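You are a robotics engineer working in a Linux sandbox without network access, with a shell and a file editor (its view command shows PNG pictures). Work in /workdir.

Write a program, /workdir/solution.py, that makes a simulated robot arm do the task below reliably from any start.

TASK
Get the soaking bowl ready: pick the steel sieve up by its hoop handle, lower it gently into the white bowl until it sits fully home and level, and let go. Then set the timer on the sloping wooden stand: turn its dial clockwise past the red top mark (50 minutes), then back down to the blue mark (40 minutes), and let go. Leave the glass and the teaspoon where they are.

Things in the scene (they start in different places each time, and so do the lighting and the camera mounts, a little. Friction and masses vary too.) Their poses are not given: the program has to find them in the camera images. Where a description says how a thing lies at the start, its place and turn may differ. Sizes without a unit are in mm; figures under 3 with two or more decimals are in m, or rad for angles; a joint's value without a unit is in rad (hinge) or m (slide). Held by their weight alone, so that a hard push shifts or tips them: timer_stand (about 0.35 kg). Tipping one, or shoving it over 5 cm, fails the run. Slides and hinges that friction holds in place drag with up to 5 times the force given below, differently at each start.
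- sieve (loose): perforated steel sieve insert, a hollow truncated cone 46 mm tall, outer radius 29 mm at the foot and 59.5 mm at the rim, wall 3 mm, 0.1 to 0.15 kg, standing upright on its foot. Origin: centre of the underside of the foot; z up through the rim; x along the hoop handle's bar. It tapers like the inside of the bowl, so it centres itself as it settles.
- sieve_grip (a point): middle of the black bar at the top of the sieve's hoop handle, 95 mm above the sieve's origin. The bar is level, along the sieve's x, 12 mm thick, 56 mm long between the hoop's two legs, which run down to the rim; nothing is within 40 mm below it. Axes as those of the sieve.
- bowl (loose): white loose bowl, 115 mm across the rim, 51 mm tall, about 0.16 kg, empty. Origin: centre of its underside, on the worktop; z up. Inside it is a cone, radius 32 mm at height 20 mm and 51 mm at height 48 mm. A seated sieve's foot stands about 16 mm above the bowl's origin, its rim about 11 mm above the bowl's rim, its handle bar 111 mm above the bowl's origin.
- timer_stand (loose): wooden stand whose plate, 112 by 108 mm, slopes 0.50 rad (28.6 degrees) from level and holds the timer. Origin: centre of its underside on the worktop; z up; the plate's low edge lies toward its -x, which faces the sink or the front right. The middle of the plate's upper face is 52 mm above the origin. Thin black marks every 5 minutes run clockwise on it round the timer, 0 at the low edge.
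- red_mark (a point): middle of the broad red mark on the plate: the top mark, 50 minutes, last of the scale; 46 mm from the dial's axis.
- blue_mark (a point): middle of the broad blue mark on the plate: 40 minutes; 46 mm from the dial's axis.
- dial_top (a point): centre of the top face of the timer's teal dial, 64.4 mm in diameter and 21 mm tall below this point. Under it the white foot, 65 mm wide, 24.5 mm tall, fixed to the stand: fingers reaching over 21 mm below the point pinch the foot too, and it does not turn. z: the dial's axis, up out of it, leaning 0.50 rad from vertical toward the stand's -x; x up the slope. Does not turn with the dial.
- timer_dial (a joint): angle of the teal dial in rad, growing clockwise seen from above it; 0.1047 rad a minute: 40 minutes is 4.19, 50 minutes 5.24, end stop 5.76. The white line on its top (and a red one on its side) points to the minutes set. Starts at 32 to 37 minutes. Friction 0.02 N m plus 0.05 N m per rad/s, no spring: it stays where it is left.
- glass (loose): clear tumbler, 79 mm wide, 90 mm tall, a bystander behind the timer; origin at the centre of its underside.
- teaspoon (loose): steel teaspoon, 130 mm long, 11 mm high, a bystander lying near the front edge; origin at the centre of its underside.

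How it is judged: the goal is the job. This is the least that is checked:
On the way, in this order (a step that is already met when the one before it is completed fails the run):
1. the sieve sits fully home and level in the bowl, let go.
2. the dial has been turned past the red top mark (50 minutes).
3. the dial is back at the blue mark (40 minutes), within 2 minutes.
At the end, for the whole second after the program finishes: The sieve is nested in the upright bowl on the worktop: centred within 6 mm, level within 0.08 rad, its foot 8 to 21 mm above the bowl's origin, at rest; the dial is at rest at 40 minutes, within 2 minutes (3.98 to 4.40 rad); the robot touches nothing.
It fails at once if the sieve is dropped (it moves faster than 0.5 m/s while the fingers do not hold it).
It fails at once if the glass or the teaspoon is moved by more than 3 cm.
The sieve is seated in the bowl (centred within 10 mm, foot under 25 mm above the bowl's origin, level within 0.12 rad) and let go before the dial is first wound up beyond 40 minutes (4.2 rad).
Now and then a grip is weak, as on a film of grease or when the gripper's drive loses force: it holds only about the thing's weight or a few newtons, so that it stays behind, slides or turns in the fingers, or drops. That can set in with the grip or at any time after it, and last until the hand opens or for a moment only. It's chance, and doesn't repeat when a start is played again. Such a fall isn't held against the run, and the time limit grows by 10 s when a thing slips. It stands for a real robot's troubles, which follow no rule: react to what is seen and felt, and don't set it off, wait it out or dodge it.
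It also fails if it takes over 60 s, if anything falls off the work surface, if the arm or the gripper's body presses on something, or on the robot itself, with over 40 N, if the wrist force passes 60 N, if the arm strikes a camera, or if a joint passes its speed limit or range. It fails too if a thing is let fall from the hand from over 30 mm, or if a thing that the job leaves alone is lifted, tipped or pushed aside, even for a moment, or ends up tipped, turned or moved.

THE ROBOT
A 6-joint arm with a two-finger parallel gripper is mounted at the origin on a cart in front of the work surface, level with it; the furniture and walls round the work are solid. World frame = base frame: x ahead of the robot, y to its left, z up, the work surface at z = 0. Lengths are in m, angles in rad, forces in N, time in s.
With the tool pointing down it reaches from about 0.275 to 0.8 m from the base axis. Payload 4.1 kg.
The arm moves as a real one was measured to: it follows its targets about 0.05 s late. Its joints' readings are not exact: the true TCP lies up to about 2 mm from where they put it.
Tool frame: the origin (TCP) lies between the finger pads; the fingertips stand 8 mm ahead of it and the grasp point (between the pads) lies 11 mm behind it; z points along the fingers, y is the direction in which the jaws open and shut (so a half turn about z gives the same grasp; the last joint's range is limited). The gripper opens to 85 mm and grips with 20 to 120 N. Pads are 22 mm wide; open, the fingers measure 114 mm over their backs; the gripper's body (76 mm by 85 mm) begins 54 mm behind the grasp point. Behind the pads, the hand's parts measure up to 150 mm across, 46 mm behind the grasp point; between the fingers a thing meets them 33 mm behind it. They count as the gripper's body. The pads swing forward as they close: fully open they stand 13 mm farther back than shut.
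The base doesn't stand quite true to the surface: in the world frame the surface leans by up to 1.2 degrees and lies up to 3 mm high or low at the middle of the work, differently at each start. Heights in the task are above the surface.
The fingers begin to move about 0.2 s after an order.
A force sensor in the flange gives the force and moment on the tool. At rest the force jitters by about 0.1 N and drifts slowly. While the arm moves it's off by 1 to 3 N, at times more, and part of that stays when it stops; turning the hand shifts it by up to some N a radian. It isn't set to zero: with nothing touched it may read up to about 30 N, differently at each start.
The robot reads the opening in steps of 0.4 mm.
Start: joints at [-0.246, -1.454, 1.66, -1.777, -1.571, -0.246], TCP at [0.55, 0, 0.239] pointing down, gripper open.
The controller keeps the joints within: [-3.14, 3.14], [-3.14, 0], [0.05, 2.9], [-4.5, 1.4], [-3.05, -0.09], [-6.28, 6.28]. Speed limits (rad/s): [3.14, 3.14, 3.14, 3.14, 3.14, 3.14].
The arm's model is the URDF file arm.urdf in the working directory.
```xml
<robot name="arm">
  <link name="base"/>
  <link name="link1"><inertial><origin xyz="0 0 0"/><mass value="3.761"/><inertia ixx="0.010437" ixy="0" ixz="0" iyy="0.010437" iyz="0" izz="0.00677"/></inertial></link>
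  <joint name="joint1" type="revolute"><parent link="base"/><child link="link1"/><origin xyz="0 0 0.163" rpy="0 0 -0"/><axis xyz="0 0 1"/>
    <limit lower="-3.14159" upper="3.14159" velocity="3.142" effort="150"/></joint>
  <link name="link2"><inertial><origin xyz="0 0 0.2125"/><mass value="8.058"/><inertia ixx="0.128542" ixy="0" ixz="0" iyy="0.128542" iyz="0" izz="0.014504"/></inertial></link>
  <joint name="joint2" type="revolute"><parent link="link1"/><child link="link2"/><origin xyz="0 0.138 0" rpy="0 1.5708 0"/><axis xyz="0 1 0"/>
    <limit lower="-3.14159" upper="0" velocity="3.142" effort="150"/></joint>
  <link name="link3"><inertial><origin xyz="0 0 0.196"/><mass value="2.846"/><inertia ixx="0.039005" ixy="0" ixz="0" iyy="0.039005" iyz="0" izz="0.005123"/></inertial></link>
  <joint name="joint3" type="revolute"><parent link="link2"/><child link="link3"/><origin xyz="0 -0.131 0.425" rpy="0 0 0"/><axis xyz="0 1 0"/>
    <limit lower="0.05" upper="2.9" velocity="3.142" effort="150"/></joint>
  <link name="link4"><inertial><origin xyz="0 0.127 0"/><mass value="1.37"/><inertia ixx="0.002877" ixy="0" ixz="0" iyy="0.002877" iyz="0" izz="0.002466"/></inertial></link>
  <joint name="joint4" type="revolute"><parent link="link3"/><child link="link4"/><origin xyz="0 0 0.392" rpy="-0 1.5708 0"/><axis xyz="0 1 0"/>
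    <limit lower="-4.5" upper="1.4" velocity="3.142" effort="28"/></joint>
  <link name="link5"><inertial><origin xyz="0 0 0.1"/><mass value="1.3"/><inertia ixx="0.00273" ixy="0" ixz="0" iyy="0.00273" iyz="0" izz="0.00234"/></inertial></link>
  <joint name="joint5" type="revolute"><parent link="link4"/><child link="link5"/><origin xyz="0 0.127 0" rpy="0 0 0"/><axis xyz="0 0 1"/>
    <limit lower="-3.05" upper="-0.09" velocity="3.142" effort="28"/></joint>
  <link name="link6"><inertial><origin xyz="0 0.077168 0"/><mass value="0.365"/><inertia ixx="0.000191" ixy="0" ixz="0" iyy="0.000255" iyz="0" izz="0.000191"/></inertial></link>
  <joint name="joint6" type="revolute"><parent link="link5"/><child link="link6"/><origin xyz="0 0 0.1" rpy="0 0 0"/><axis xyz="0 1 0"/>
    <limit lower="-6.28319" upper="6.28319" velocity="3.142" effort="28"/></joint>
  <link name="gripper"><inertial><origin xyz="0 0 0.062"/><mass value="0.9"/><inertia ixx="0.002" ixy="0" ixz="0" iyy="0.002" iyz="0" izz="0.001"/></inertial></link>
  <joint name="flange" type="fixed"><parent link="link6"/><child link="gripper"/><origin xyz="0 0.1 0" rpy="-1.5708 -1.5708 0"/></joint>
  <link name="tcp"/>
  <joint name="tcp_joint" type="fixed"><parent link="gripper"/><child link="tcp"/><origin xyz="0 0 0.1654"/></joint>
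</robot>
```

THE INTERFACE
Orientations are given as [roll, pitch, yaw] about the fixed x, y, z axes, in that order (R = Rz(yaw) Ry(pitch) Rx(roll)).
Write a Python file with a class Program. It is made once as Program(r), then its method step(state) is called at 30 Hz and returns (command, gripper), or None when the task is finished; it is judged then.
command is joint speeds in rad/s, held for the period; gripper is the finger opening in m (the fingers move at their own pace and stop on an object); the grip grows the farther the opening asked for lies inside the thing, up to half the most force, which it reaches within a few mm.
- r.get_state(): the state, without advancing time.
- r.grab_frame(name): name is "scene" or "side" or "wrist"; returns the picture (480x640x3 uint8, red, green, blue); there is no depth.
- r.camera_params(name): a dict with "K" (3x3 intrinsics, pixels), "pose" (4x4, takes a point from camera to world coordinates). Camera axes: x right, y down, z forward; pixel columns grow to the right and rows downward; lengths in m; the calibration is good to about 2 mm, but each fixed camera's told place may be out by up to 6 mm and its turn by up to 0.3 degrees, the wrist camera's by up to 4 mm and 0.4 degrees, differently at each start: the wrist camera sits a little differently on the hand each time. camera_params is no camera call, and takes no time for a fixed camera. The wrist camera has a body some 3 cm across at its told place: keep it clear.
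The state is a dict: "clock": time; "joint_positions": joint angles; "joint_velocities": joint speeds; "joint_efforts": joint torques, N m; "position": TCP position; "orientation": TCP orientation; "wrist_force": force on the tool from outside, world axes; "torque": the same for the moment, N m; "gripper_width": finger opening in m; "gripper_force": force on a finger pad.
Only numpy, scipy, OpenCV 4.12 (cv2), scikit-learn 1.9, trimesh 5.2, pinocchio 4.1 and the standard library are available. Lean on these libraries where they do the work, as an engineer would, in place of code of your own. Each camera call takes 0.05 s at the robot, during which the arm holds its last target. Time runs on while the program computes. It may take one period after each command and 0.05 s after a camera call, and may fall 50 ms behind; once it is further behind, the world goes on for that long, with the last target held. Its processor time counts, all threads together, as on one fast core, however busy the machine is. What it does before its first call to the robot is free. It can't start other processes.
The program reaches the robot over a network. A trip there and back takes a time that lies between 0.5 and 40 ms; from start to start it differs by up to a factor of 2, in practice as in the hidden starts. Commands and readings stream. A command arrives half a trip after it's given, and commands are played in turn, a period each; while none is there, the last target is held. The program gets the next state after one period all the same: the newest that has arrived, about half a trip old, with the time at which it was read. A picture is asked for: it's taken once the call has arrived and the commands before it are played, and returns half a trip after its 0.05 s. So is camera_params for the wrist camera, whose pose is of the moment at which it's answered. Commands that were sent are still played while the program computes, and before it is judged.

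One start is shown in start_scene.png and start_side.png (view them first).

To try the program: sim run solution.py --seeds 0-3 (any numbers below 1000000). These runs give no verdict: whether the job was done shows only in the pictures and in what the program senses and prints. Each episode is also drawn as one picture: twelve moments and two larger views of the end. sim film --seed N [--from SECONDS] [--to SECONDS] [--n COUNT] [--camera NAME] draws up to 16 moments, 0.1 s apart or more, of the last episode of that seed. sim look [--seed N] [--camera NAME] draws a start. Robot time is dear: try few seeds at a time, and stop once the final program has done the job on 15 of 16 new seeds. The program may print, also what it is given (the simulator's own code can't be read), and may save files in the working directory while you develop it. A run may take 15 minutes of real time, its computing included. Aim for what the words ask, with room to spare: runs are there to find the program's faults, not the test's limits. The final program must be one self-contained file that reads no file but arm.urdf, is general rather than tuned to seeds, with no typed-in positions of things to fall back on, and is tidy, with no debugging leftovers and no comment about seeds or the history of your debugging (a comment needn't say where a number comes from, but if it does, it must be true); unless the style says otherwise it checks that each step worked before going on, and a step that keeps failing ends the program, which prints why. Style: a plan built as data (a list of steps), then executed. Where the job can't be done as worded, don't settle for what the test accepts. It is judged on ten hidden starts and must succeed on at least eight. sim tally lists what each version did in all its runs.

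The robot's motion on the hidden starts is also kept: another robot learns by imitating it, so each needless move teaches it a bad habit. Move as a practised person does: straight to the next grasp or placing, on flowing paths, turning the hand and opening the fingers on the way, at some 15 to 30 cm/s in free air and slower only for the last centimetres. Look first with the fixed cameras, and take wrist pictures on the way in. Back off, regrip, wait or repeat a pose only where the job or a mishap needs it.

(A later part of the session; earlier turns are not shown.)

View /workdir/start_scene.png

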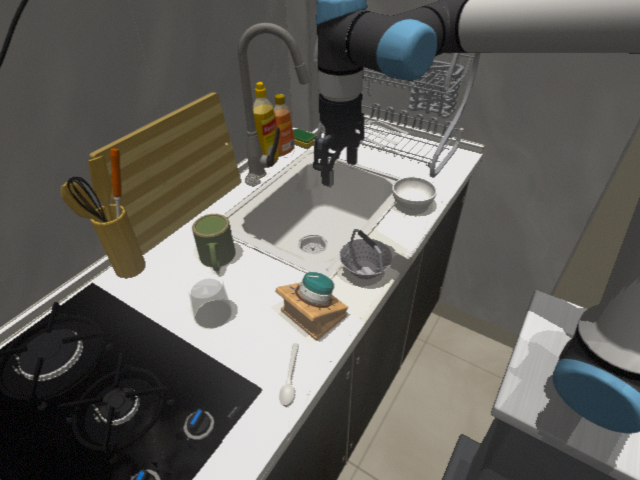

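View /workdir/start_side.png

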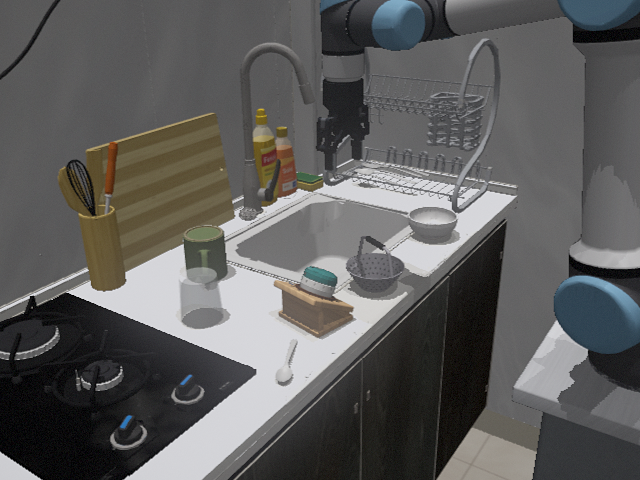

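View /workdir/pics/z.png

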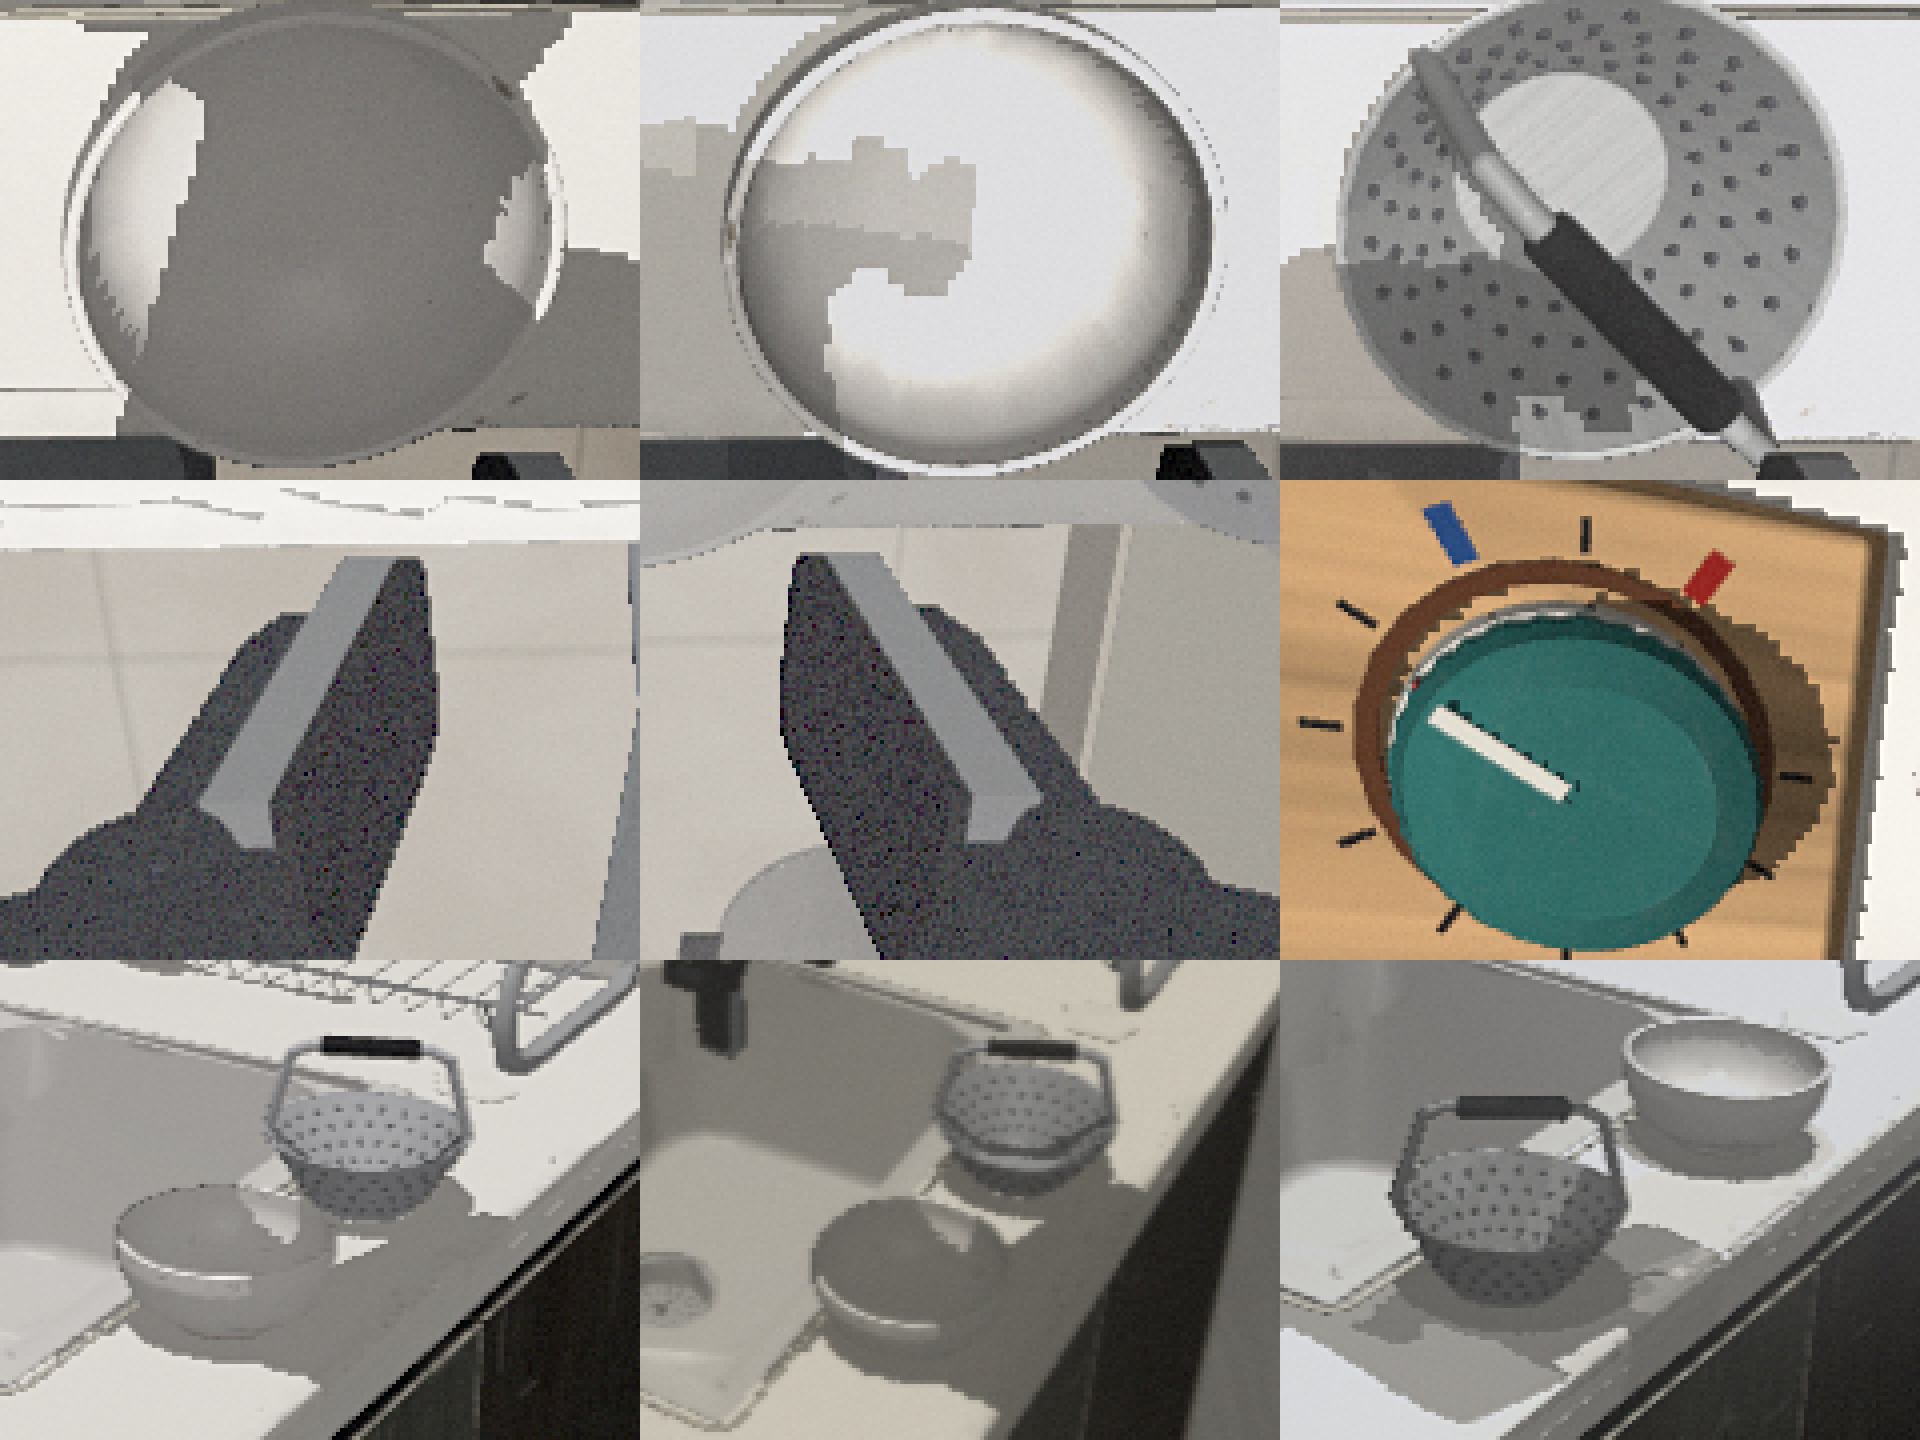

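```bash
cd /workdir; cat > dev/v0.py <<'E'
import pickle,cv2,numpy as np
from scipy.spatial.transform import Rotation as Rot
D=[pickle.load(open(f'data/s{s}.pkl','rb')) for s in range(16)]
def T(st):
    M=np.eye(4);M[:3,:3]=Rot.from_euler('xyz',st['orientation']).as_matrix();M[:3,3]=st['position'];return M
for d in D[:3]: print(np.linalg.inv(T(d['state']))@d['wrist'][1]['pose'])
def proj(c,P):
    M=np.linalg.inv(c['pose']);q=P@M[:3,:3].T+M[:3,3];q=q@c['K'].T;return q[:,:2]/q[:,2:]
out=[]
for d in D:
    im=cv2.resize((255*(d['wrist'][0][300:440,130:530,::-1]/255.)**.5).astype(np.uint8),None,fx=1.6*1.5,fy=1.6*1.5,interpolation=cv2.INTER_LINEAR)
    for s in(-1,1):
        P=np.array([[.011,s*.0426,-.005],[-.011,s*.0426,-.005],[-.011,s*.0426,-.0425],[.011,s*.0426,-.0425]]);M=T(d['state'])
        uv=(proj(d['wrist'][1],P@M[:3,:3].T+M[:3,3])-[130,300]+.5)*2.4-.5
        cv2.polylines(im,[np.round(uv).astype(np.int32)],True,(0,0,255))
    out.append(im)
cv2.imwrite('pics/z.png',np.vstack([np.hstack(out[2*i:2*i+2]) for i in range(5)]))
E
python dev/v0.py
```

View /workdir/pics/z.png

```text
[[ 1.22721393e-04 -9.46676231e-01 -3.22186435e-01  8.44215374e-02]
 [ 9.99999969e-01  4.56373746e-05  2.46806082e-04 -2.86193914e-03]
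 [-2.18941709e-04 -3.22186455e-01  9.46676207e-01 -1.35338490e-01]
 [ 0.00000000e+00  0.00000000e+00  0.00000000e+00  1.00000000e+00]]
[[ 1.22719515e-04 -9.46668814e-01 -3.22208228e-01  8.44178447e-02]
 [ 9.99999970e-01  4.74638956e-05  2.41418174e-04 -2.85292798e-03]
 [-2.13249799e-04 -3.22208248e-01  9.46668791e-01 -1.35337146e-01]
 [ 0.00000000e+00  0.00000000e+00  0.00000000e+00  1.00000000e+00]]
[[ 1.23075246e-04 -9.46676281e-01 -3.22186287e-01  8.44154385e-02]
 [ 9.99999968e-01  4.59193588e-05  2.47075924e-04 -2.85445779e-03]
 [-2.19106330e-04 -3.22186307e-01  9.46676257e-01 -1.35352050e-01]
 [ 0.00000000e+00  0.00000000e+00  0.00000000e+00  1.00000000e+00]]
```

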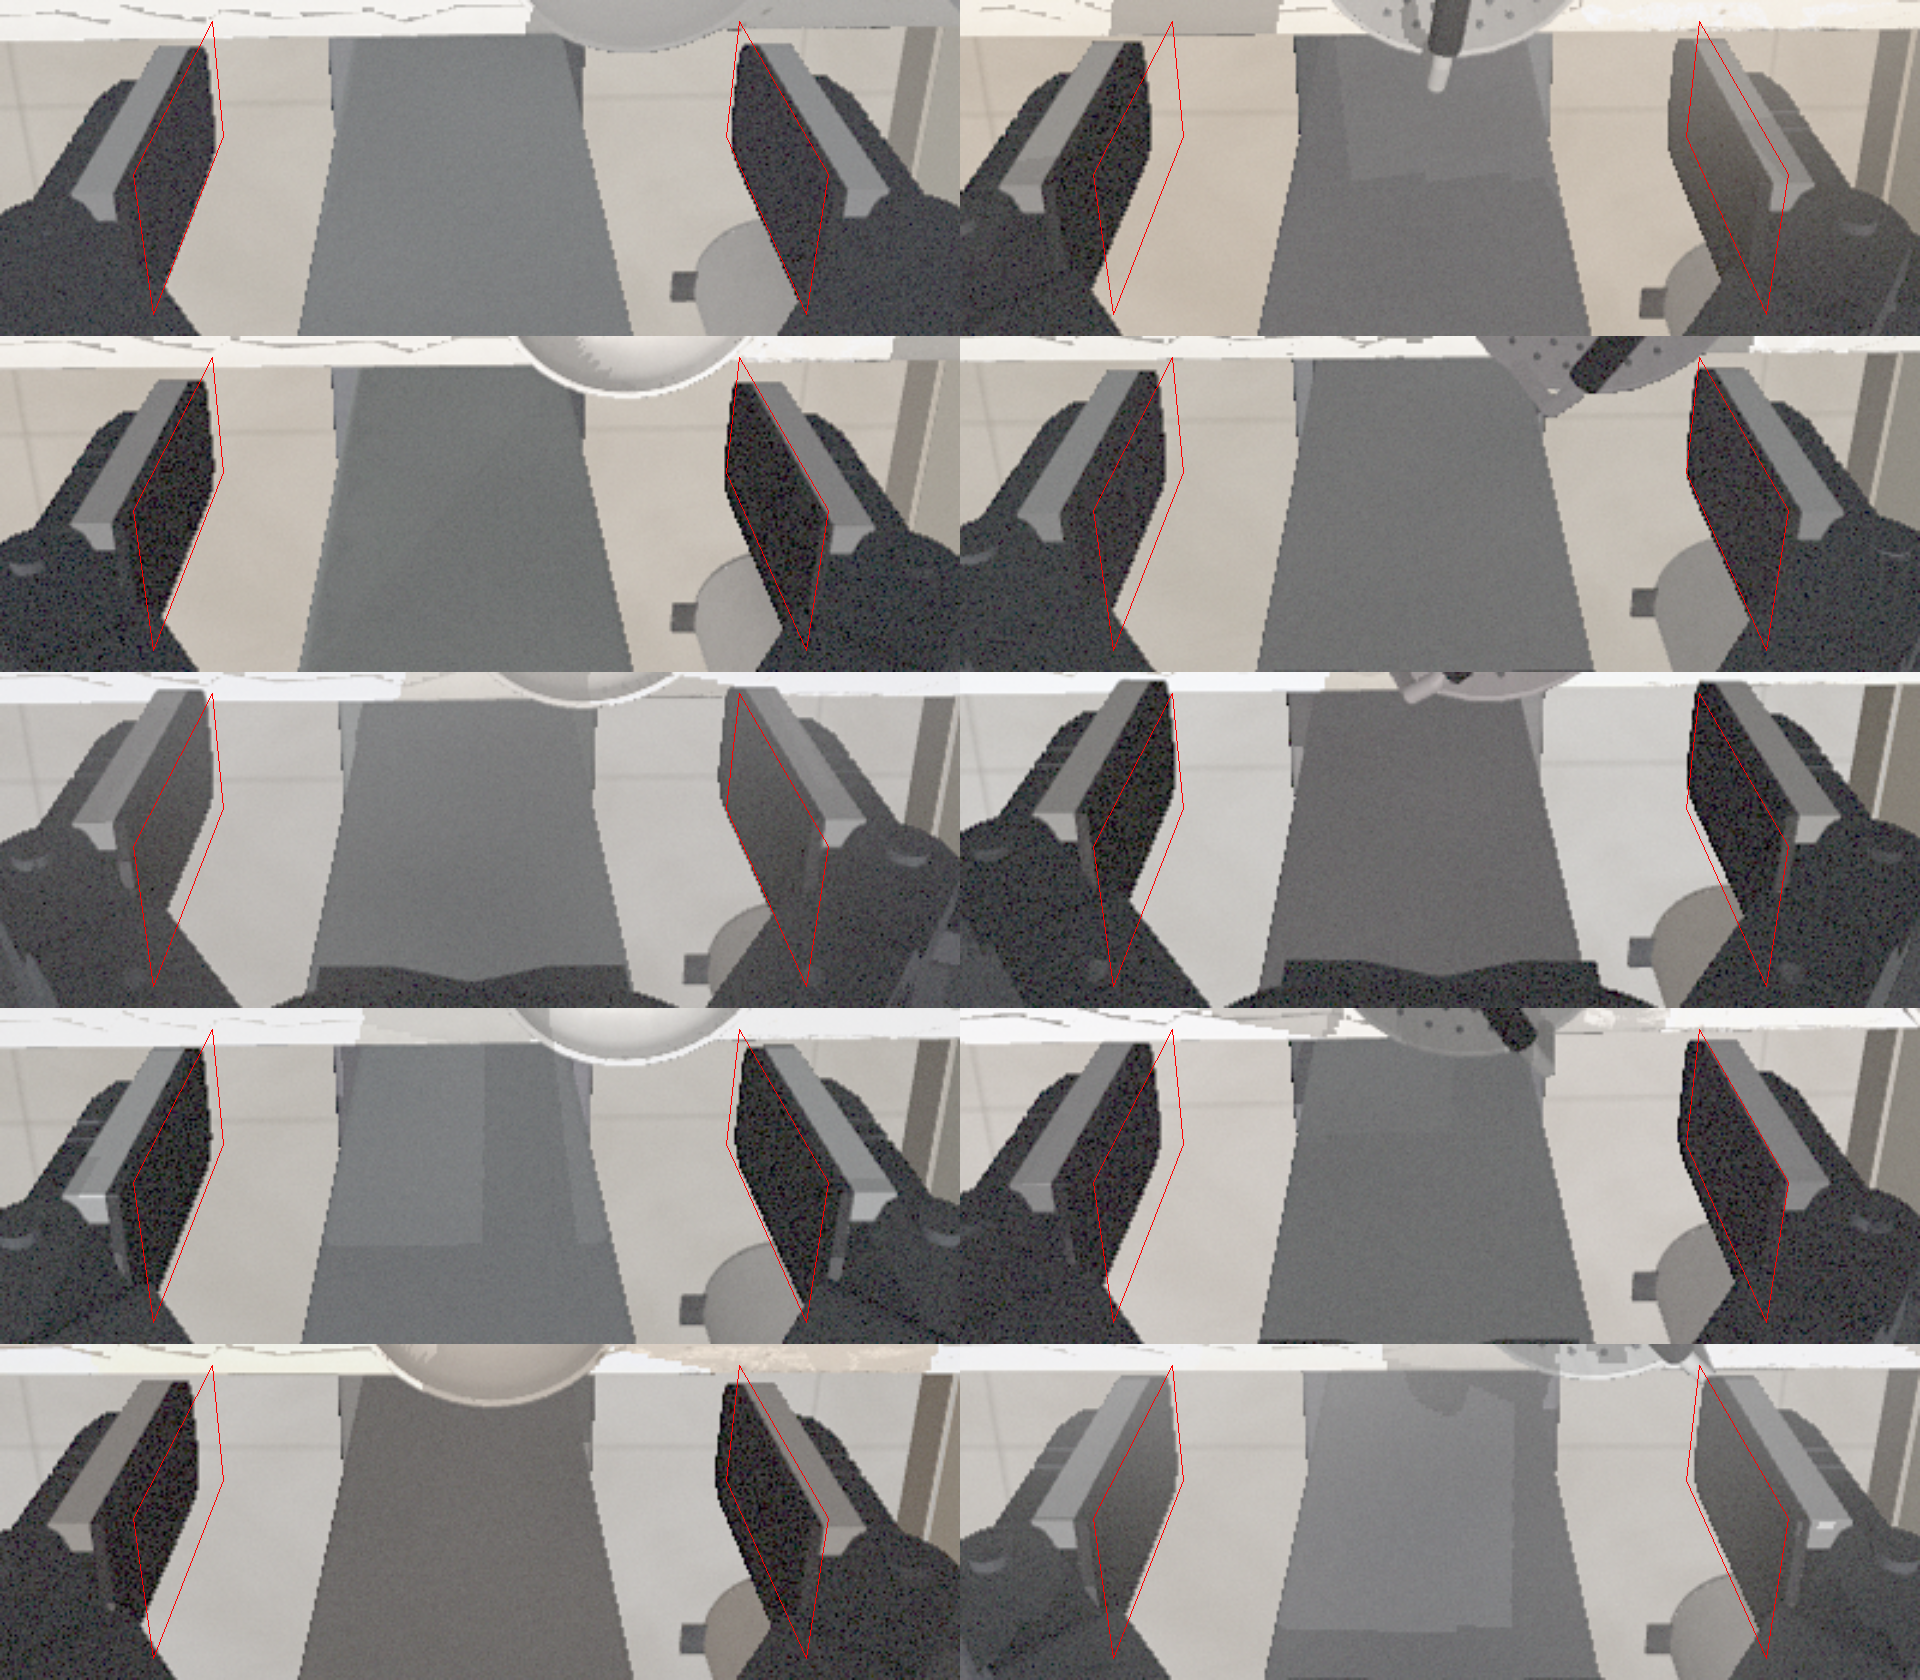

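```bash
cd /workdir; cat > dev/vision.py <<'E'
from dataclasses import dataclass, field, replace
from functools import cached_property

import cv2
import numpy as np
import pinocchio as pin
from scipy.spatial.transform import Rotation

X, Y, Z = np.eye(3)
REACH = (0.275, 0.8)

# ---------------------------------------------------------------- geometry


def unit(v):
    return v / np.linalg.norm(v, axis=-1, keepdims=True)


def frame(position=(0, 0, 0), rotation=np.eye(3)):
    pose = np.eye(4)
    pose[:3, :3], pose[:3, 3] = rotation, position
    return pose


def turn(axis, angle):
    return pin.exp3(np.asarray(axis, float) * angle)


def apply(pose, points):
    return points @ pose[:3, :3].T + pose[:3, 3]


def angle_between(a, b):
    return np.arccos(np.clip(unit(a) @ unit(b), -1, 1))


def ring(radius, height, count=48):
    a = np.linspace(0, 2 * np.pi, count, endpoint=False)
    return np.c_[radius * np.cos(a), radius * np.sin(a), np.full(count, height)]


def box(xs, ys, zs):
    return np.array([(x, y, z) for x in xs for y in ys for z in zs], float)


# ---------------------------------------------------------------- what the things look like


@dataclass
class Part:
    """A convex piece of a thing, whose outline shows as an edge in one channel of a picture."""
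    points: np.ndarray
    inside: int            # +1: the channel is higher inside the outline, -1: lower, 0: either
    channel: str = "grey"
    samples: int = 48


BAR_HEIGHT, BAR_LENGTH, BAR_THICKNESS = 0.095, 0.056, 0.012
SEAT_HEIGHT = 0.016
# The sieve's frame is at the middle of its bar.
BAR = Part(np.vstack([ring(BAR_THICKNESS / 2, s * BAR_LENGTH / 2, 16)[:, ::-1] for s in (-1, 1)]), -1)
SIEVE_RIM = Part(ring(0.0595, 0.046 - BAR_HEIGHT), 0)
SIEVE_FLOOR = Part(ring(0.027, 0.003 - BAR_HEIGHT), 0, samples=24)
SIEVE_CUP = Part(np.vstack([SIEVE_RIM.points, ring(0.029, -BAR_HEIGHT)]), 0)
SIEVE = [BAR, SIEVE_CUP]

BOWL_HEIGHT, BOWL_RADIUS = 0.051, 0.0575
BOWL_LIP = Part(ring(0.0535, 0.0505), -1, samples=64)
BOWL_RIM = Part(ring(BOWL_RADIUS, 0.049), 0, samples=64)
BOWL = [BOWL_LIP, BOWL_RIM]

# The timer's frame is dial_top: z along the dial's axis, x up the slope.
MINUTE = 2 * np.pi / 60
SLOPE, PLATE_HEIGHT, PLATE_DEPTH = 0.50, 0.052, 0.0455
DIAL_WIDTH, DIAL_HEIGHT, MARK_RADIUS = 0.0644, 0.021, 0.046
RED_MINUTES, BLUE_MINUTES = 50, 40


def on_scale(minutes):
    """Rotation about the dial's axis that points x at a reading of the scale."""
    return turn(Z, np.pi - minutes * MINUTE)


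def mark(minutes):
    patch = box((MARK_RADIUS - 0.0045, MARK_RADIUS + 0.0045), (-0.002, 0.002), (-PLATE_DEPTH,))
    return Part(patch @ on_scale(minutes).T, -1, samples=20)


DIAL = Part(np.vstack([ring(0.026, 0), ring(0.0305, -0.004), ring(DIAL_WIDTH / 2, -DIAL_HEIGHT)]), +1, "teal", 64)
PLATE = Part(box((-0.056, 0.056), (-0.054, 0.054), (-PLATE_DEPTH, -PLATE_DEPTH - 0.008)), +1, "wood")
RED_MARK, BLUE_MARK = mark(RED_MINUTES), mark(BLUE_MINUTES)
TIMER = [DIAL, PLATE, RED_MARK, BLUE_MARK]


@dataclass
class Thing:
    parts: list
    pose: np.ndarray
    spread: tuple          # how far off the pose may be: x, y, z and turns about x, y, z of the world
    support: list = field(default_factory=list)   # per part, the share of its outline that a fit found


# ---------------------------------------------------------------- pictures


class View:
    """One picture with its camera. `slack` is how many pixels its calibration may be off."""

    def __init__(self, image, K, pose, slack):
        self.image, self.K, self.pose, self.slack = image, np.array(K, float), pose, slack
        self.shift = np.zeros(2)

    def project(self, points):
        p = (points - self.pose[:3, 3]) @ self.pose[:3, :3] @ self.K.T
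        return p[..., :2] / np.maximum(p[..., 2:], 1e-3) + self.shift

    def ray(self, pixel):
        return unit(self.pose[:3, :3] @ np.linalg.solve(self.K, [*(pixel - self.shift), 1]))

    def contains(self, pixels, margin=0):
        return np.all((pixels >= margin) & (pixels <= np.array(self.image.shape[1::-1]) - 1 - margin), axis=-1)

    def sample(self, channel, pixels):
        """A channel's values at pixel positions; the channels are scaled so that 0.1 is a clear edge."""
        grid = pixels.reshape(-1, pixels.shape[-2], 2).astype(np.float32)
        rgb = cv2.remap(self.smooth, grid, None, cv2.INTER_LINEAR, borderMode=cv2.BORDER_REPLICATE)
        return (rgb @ MIX[channel] / (1 if channel == "grey" else rgb @ np.ones(3, np.float32) + 20)).reshape(pixels.shape[:-1])

    @cached_property
    def smooth(self):
        return cv2.GaussianBlur(self.image.astype(np.float32), (3, 3), 0.6)

    @cached_property
    def grey(self):
        return cv2.transform(self.smooth, MIX["grey"][None])

    @cached_property
    def hsv(self):
        return cv2.cvtColor(self.image, cv2.COLOR_RGB2HSV)

    def outline(self, part, pose):
        """Evenly spaced world points on a part's outline, and the outward normals in the picture."""
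        points = apply(pose, part.points)
        pixels = self.project(points)
        hull = cv2.convexHull(pixels.astype(np.float32), returnPoints=False)[:, 0]
        ahead = np.roll(hull, -1)
        sides = pixels[ahead] - pixels[hull]
        lengths = np.linalg.norm(sides, axis=1) + 1e-9
        ends = np.cumsum(lengths)
        count = int(np.clip(ends[-1] / 2, 4, part.samples))
        along = (np.arange(count) + 0.5) * ends[-1] / count
        i = np.searchsorted(ends, along)
        left = ((ends[i] - along) / lengths[i])[:, None]
        return points[hull[i]] * left + points[ahead[i]] * (1 - left), sides[i, ::-1] * [1, -1] / lengths[i, None]

    def edges(self, pixels, normals, channel, inside, reach):
        """Search along each normal for an edge: its distance in pixels, and whether there is one."""
        steps = np.arange(-reach - 1, reach + 1.01, 0.5)
        values = self.sample(channel, pixels[:, None] + normals[:, None] * steps[:, None])
        drop = values[:, :-2] - values[:, 2:]
        drop = drop * inside if inside else np.abs(drop)
        steps = steps[1:-1]
        peak = (drop[:, 1:-1] > drop[:, :-2]) & (drop[:, 1:-1] >= drop[:, 2:])
        merit = peak * np.sqrt(np.maximum(drop[:, 1:-1], 0)) * np.exp(-0.5 * (steps[1:-1] / reach) ** 2)
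        rows, best = np.arange(len(pixels)), merit.argmax(axis=1) + 1
        a, b, c = (drop[rows, best + k] for k in (-1, 0, 1))
        found = (merit.max(axis=1) > 0) & (b > MIN_EDGE)
        return steps[best] + 0.25 * (a - c) / np.minimum(a - 2 * b + c, -1e-9) * found, found


MIX = {name: np.array(weights, np.float32) for name, weights in {
    "grey": (1 / 600, 1 / 600, 1 / 600), "teal": (-1, 0.5, 0.5), "wood": (1, 0, -1),
    "red": (1, -2, 1), "blue": (0, -1, 1)}.items()}
MIN_EDGE = 0.015


def robust_solve(rows, misses, prior_weights, prior_misses, scale):
    """Least squares with a Gaussian prior, in which misses well beyond `scale` pixels count for little."""
    step = np.zeros(rows.shape[1])
    for width in (3 * scale, 2 * scale, scale, scale):
        weights = 0.5 / (1 + ((misses - rows @ step) / width) ** 2) ** 2
        step = np.linalg.solve(rows.T * weights @ rows + np.diag(prior_weights),
                               rows.T @ (weights * misses) + prior_weights * prior_misses)
    return step


def pixel_rates(view, points, normals):
    """How fast each point's image moves along its normal as the point moves along x, y and z."""
    moved = view.project(points[:, None] + 1e-5 * np.eye(3)) - view.project(points)[:, None]
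    return np.einsum("nij,nj->ni", moved, normals) / 1e-5


def fit(things, views, reaches=(6, 4, 2, 2)):
    """Move the things, and shift the views within their slack, until the outlines lie on edges."""
    first_view = 6 * len(things)
    weights = np.r_[np.ravel([t.spread for t in things]), np.repeat([v.slack for v in views], 2)] ** -2.0
    moved = np.r_[np.zeros(first_view), np.ravel([v.shift for v in views])]
    for reach in reaches:
        rows, misses = [], []
        for i, thing in enumerate(things):
            thing.support = []
            for part in thing.parts:
                close = []
                for j, view in enumerate(views):
                    points, normals = view.outline(part, thing.pose)
                    pixels = view.project(points)
                    miss, found = view.edges(pixels, normals, part.channel, part.inside, reach)
                    seen = view.contains(pixels, reach + 1)
                    rates = pixel_rates(view, points, normals)
                    row = np.zeros((len(points), len(moved)))
                    row[:, 6 * i:6 * i + 6] = np.c_[rates, np.cross(points - thing.pose[:3, 3], rates)]
                    row[:, first_view + 2 * j:first_view + 2 * j + 2] = normals
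                    rows.append(row[found & seen])
                    misses.append(miss[found & seen])
                    close.extend((found & (np.abs(miss) < 1))[seen])
                thing.support.append(np.sum(close) / max(len(close), part.samples / 2))
        step = robust_solve(np.vstack(rows), np.concatenate(misses), weights, -moved, reach / 2)
        moved += step
        for thing, d in zip(things, step[:first_view].reshape(-1, 6)):
            thing.pose = frame(thing.pose[:3, 3] + d[:3], pin.exp3(d[3:]) @ thing.pose[:3, :3])
        for view, d in zip(views, step[first_view:].reshape(-1, 2)):
            view.shift = view.shift + d
E
cat > dev/common.py <<'E'
import pickle,cv2,numpy as np,sys
sys.path.insert(0,'/workdir/dev')
from vision import *
def load(s): return pickle.load(open(f'/workdir/data/s{s}.pkl','rb'))
def T(st): return frame(st['position'],Rotation.from_euler('xyz',st['orientation']).as_matrix())
def draw(v,things,centre,half,size=320,gamma=.7):
    c=v.project(centre); f=size/(2*half)
    M=np.array([[f,0,size/2-f*c[0]],[0,f,size/2-f*c[1]]])
    im=cv2.warpAffine((255*(v.image[:,:,::-1]/255.)**gamma).astype(np.uint8),M,(size,size),flags=cv2.INTER_CUBIC)
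    for t in things:
        for p in t.parts:
            P,n=v.outline(p,t.pose)
            for u in v.project(P)@M[:,:2].T+M[:,2]:
                if np.abs(u).max()<5000: cv2.circle(im,tuple(np.round(u*16).astype(int)),16,(255,0,255),-1,cv2.LINE_AA,4)
    return im
def grid(ims,n,name='z'):
    ims=ims+[ims[0]*0]*(-len(ims)%n)
    cv2.imwrite(f'/workdir/pics/{name}.png',np.vstack([np.hstack(ims[i:i+n]) for i in range(0,len(ims),n)]))
E
cat > dev/v1.py <<'E'
from common import *
# straight finger edges, measured in the picture
np.set_printoptions(precision=2,suppress=True,linewidth=200)
for s in range(16):
    d=load(s); g=cv2.GaussianBlur(d['wrist'][0].astype(np.float32).mean(2),(3,3),.6)
    v=View(d['wrist'][0],d['wrist'][1]['K'],np.linalg.inv(T(d['state']))@d['wrist'][1]['pose'],1)
    segs=[((.010,.0435,-.007),(.010,.049,-.007)),((.002,.0426,-.005),(-.008,.0426,-.005)),((-.011,.0426,-.008),(-.011,.0426,-.030)),((.011,.0435,-.012),(.011,.0435,-.036))]
    out=[]
    for k,(a,b) in enumerate(segs):
        for sg in(-1,1):
            P=np.linspace(a,b,14)*[1,sg,1]; uv=v.project(P); t=unit(uv[-1]-uv[0]); n=np.array([t[1],-t[0]])*sg
            st=np.arange(-18,18.01,.25)
            val=v.sample('grey',uv[:,None]+n*st[:,None]); val=np.median(val,0); dr=np.log(val[4:]+.05)-np.log(val[:-4]+.05)
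            pol=[1,-1,-1,1][k]
            out.append(st[2:-2][np.argmax(pol*dr)])
    print(s,np.array(out))
E
cd dev; python v1.py
```

```text
0 [-5.   -4.    3.5   1.75  0.5  -0.5   1.    0.  ]
1 [-11.    -2.25  13.25  -8.75  11.25 -10.    11.75  10.  ]
2 [-4.   -5.25  3.75 -1.25  2.   -3.75  2.   -3.5 ]
3 [-0.25  1.    7.   -0.5   6.5  -0.75  7.5   1.  ]
4 [ 7.    8.    2.75 -4.75  6.   -0.5   8.5   1.5 ]
5 [10.   10.    2.5  -1.25  6.5   3.75  9.25  6.75]
6 [-2.   -1.25  5.25  3.25  3.25  2.    4.25  3.25]
7 [-0.25  0.75  9.25 -4.25  8.75 -4.   10.25 15.25]
8 [-1.25 -2.25 10.   -5.    9.25 -6.5  10.   -5.5 ]
9 [1.   1.   1.5  2.5  1.75 2.25 3.75 4.25]
10 [ -3.    -3.    10.5  -10.25   9.75 -10.25  10.   -10.  ]
11 [-4.   -4.    1.5  -0.25  0.25 -2.5   0.25 -2.5 ]
12 [ 2.    2.    8.75 -1.25  8.75 -0.75 10.5   1.5 ]
13 [ 0.   -1.25  1.5   4.25  1.25  3.25  2.5   5.  ]
14 [-3.   -3.    3.25  0.5   1.75 -1.5   2.75  0.  ]
15 [  2.   -1.   16.5  -9.5  16.  -10.   17.5  12. ]
```

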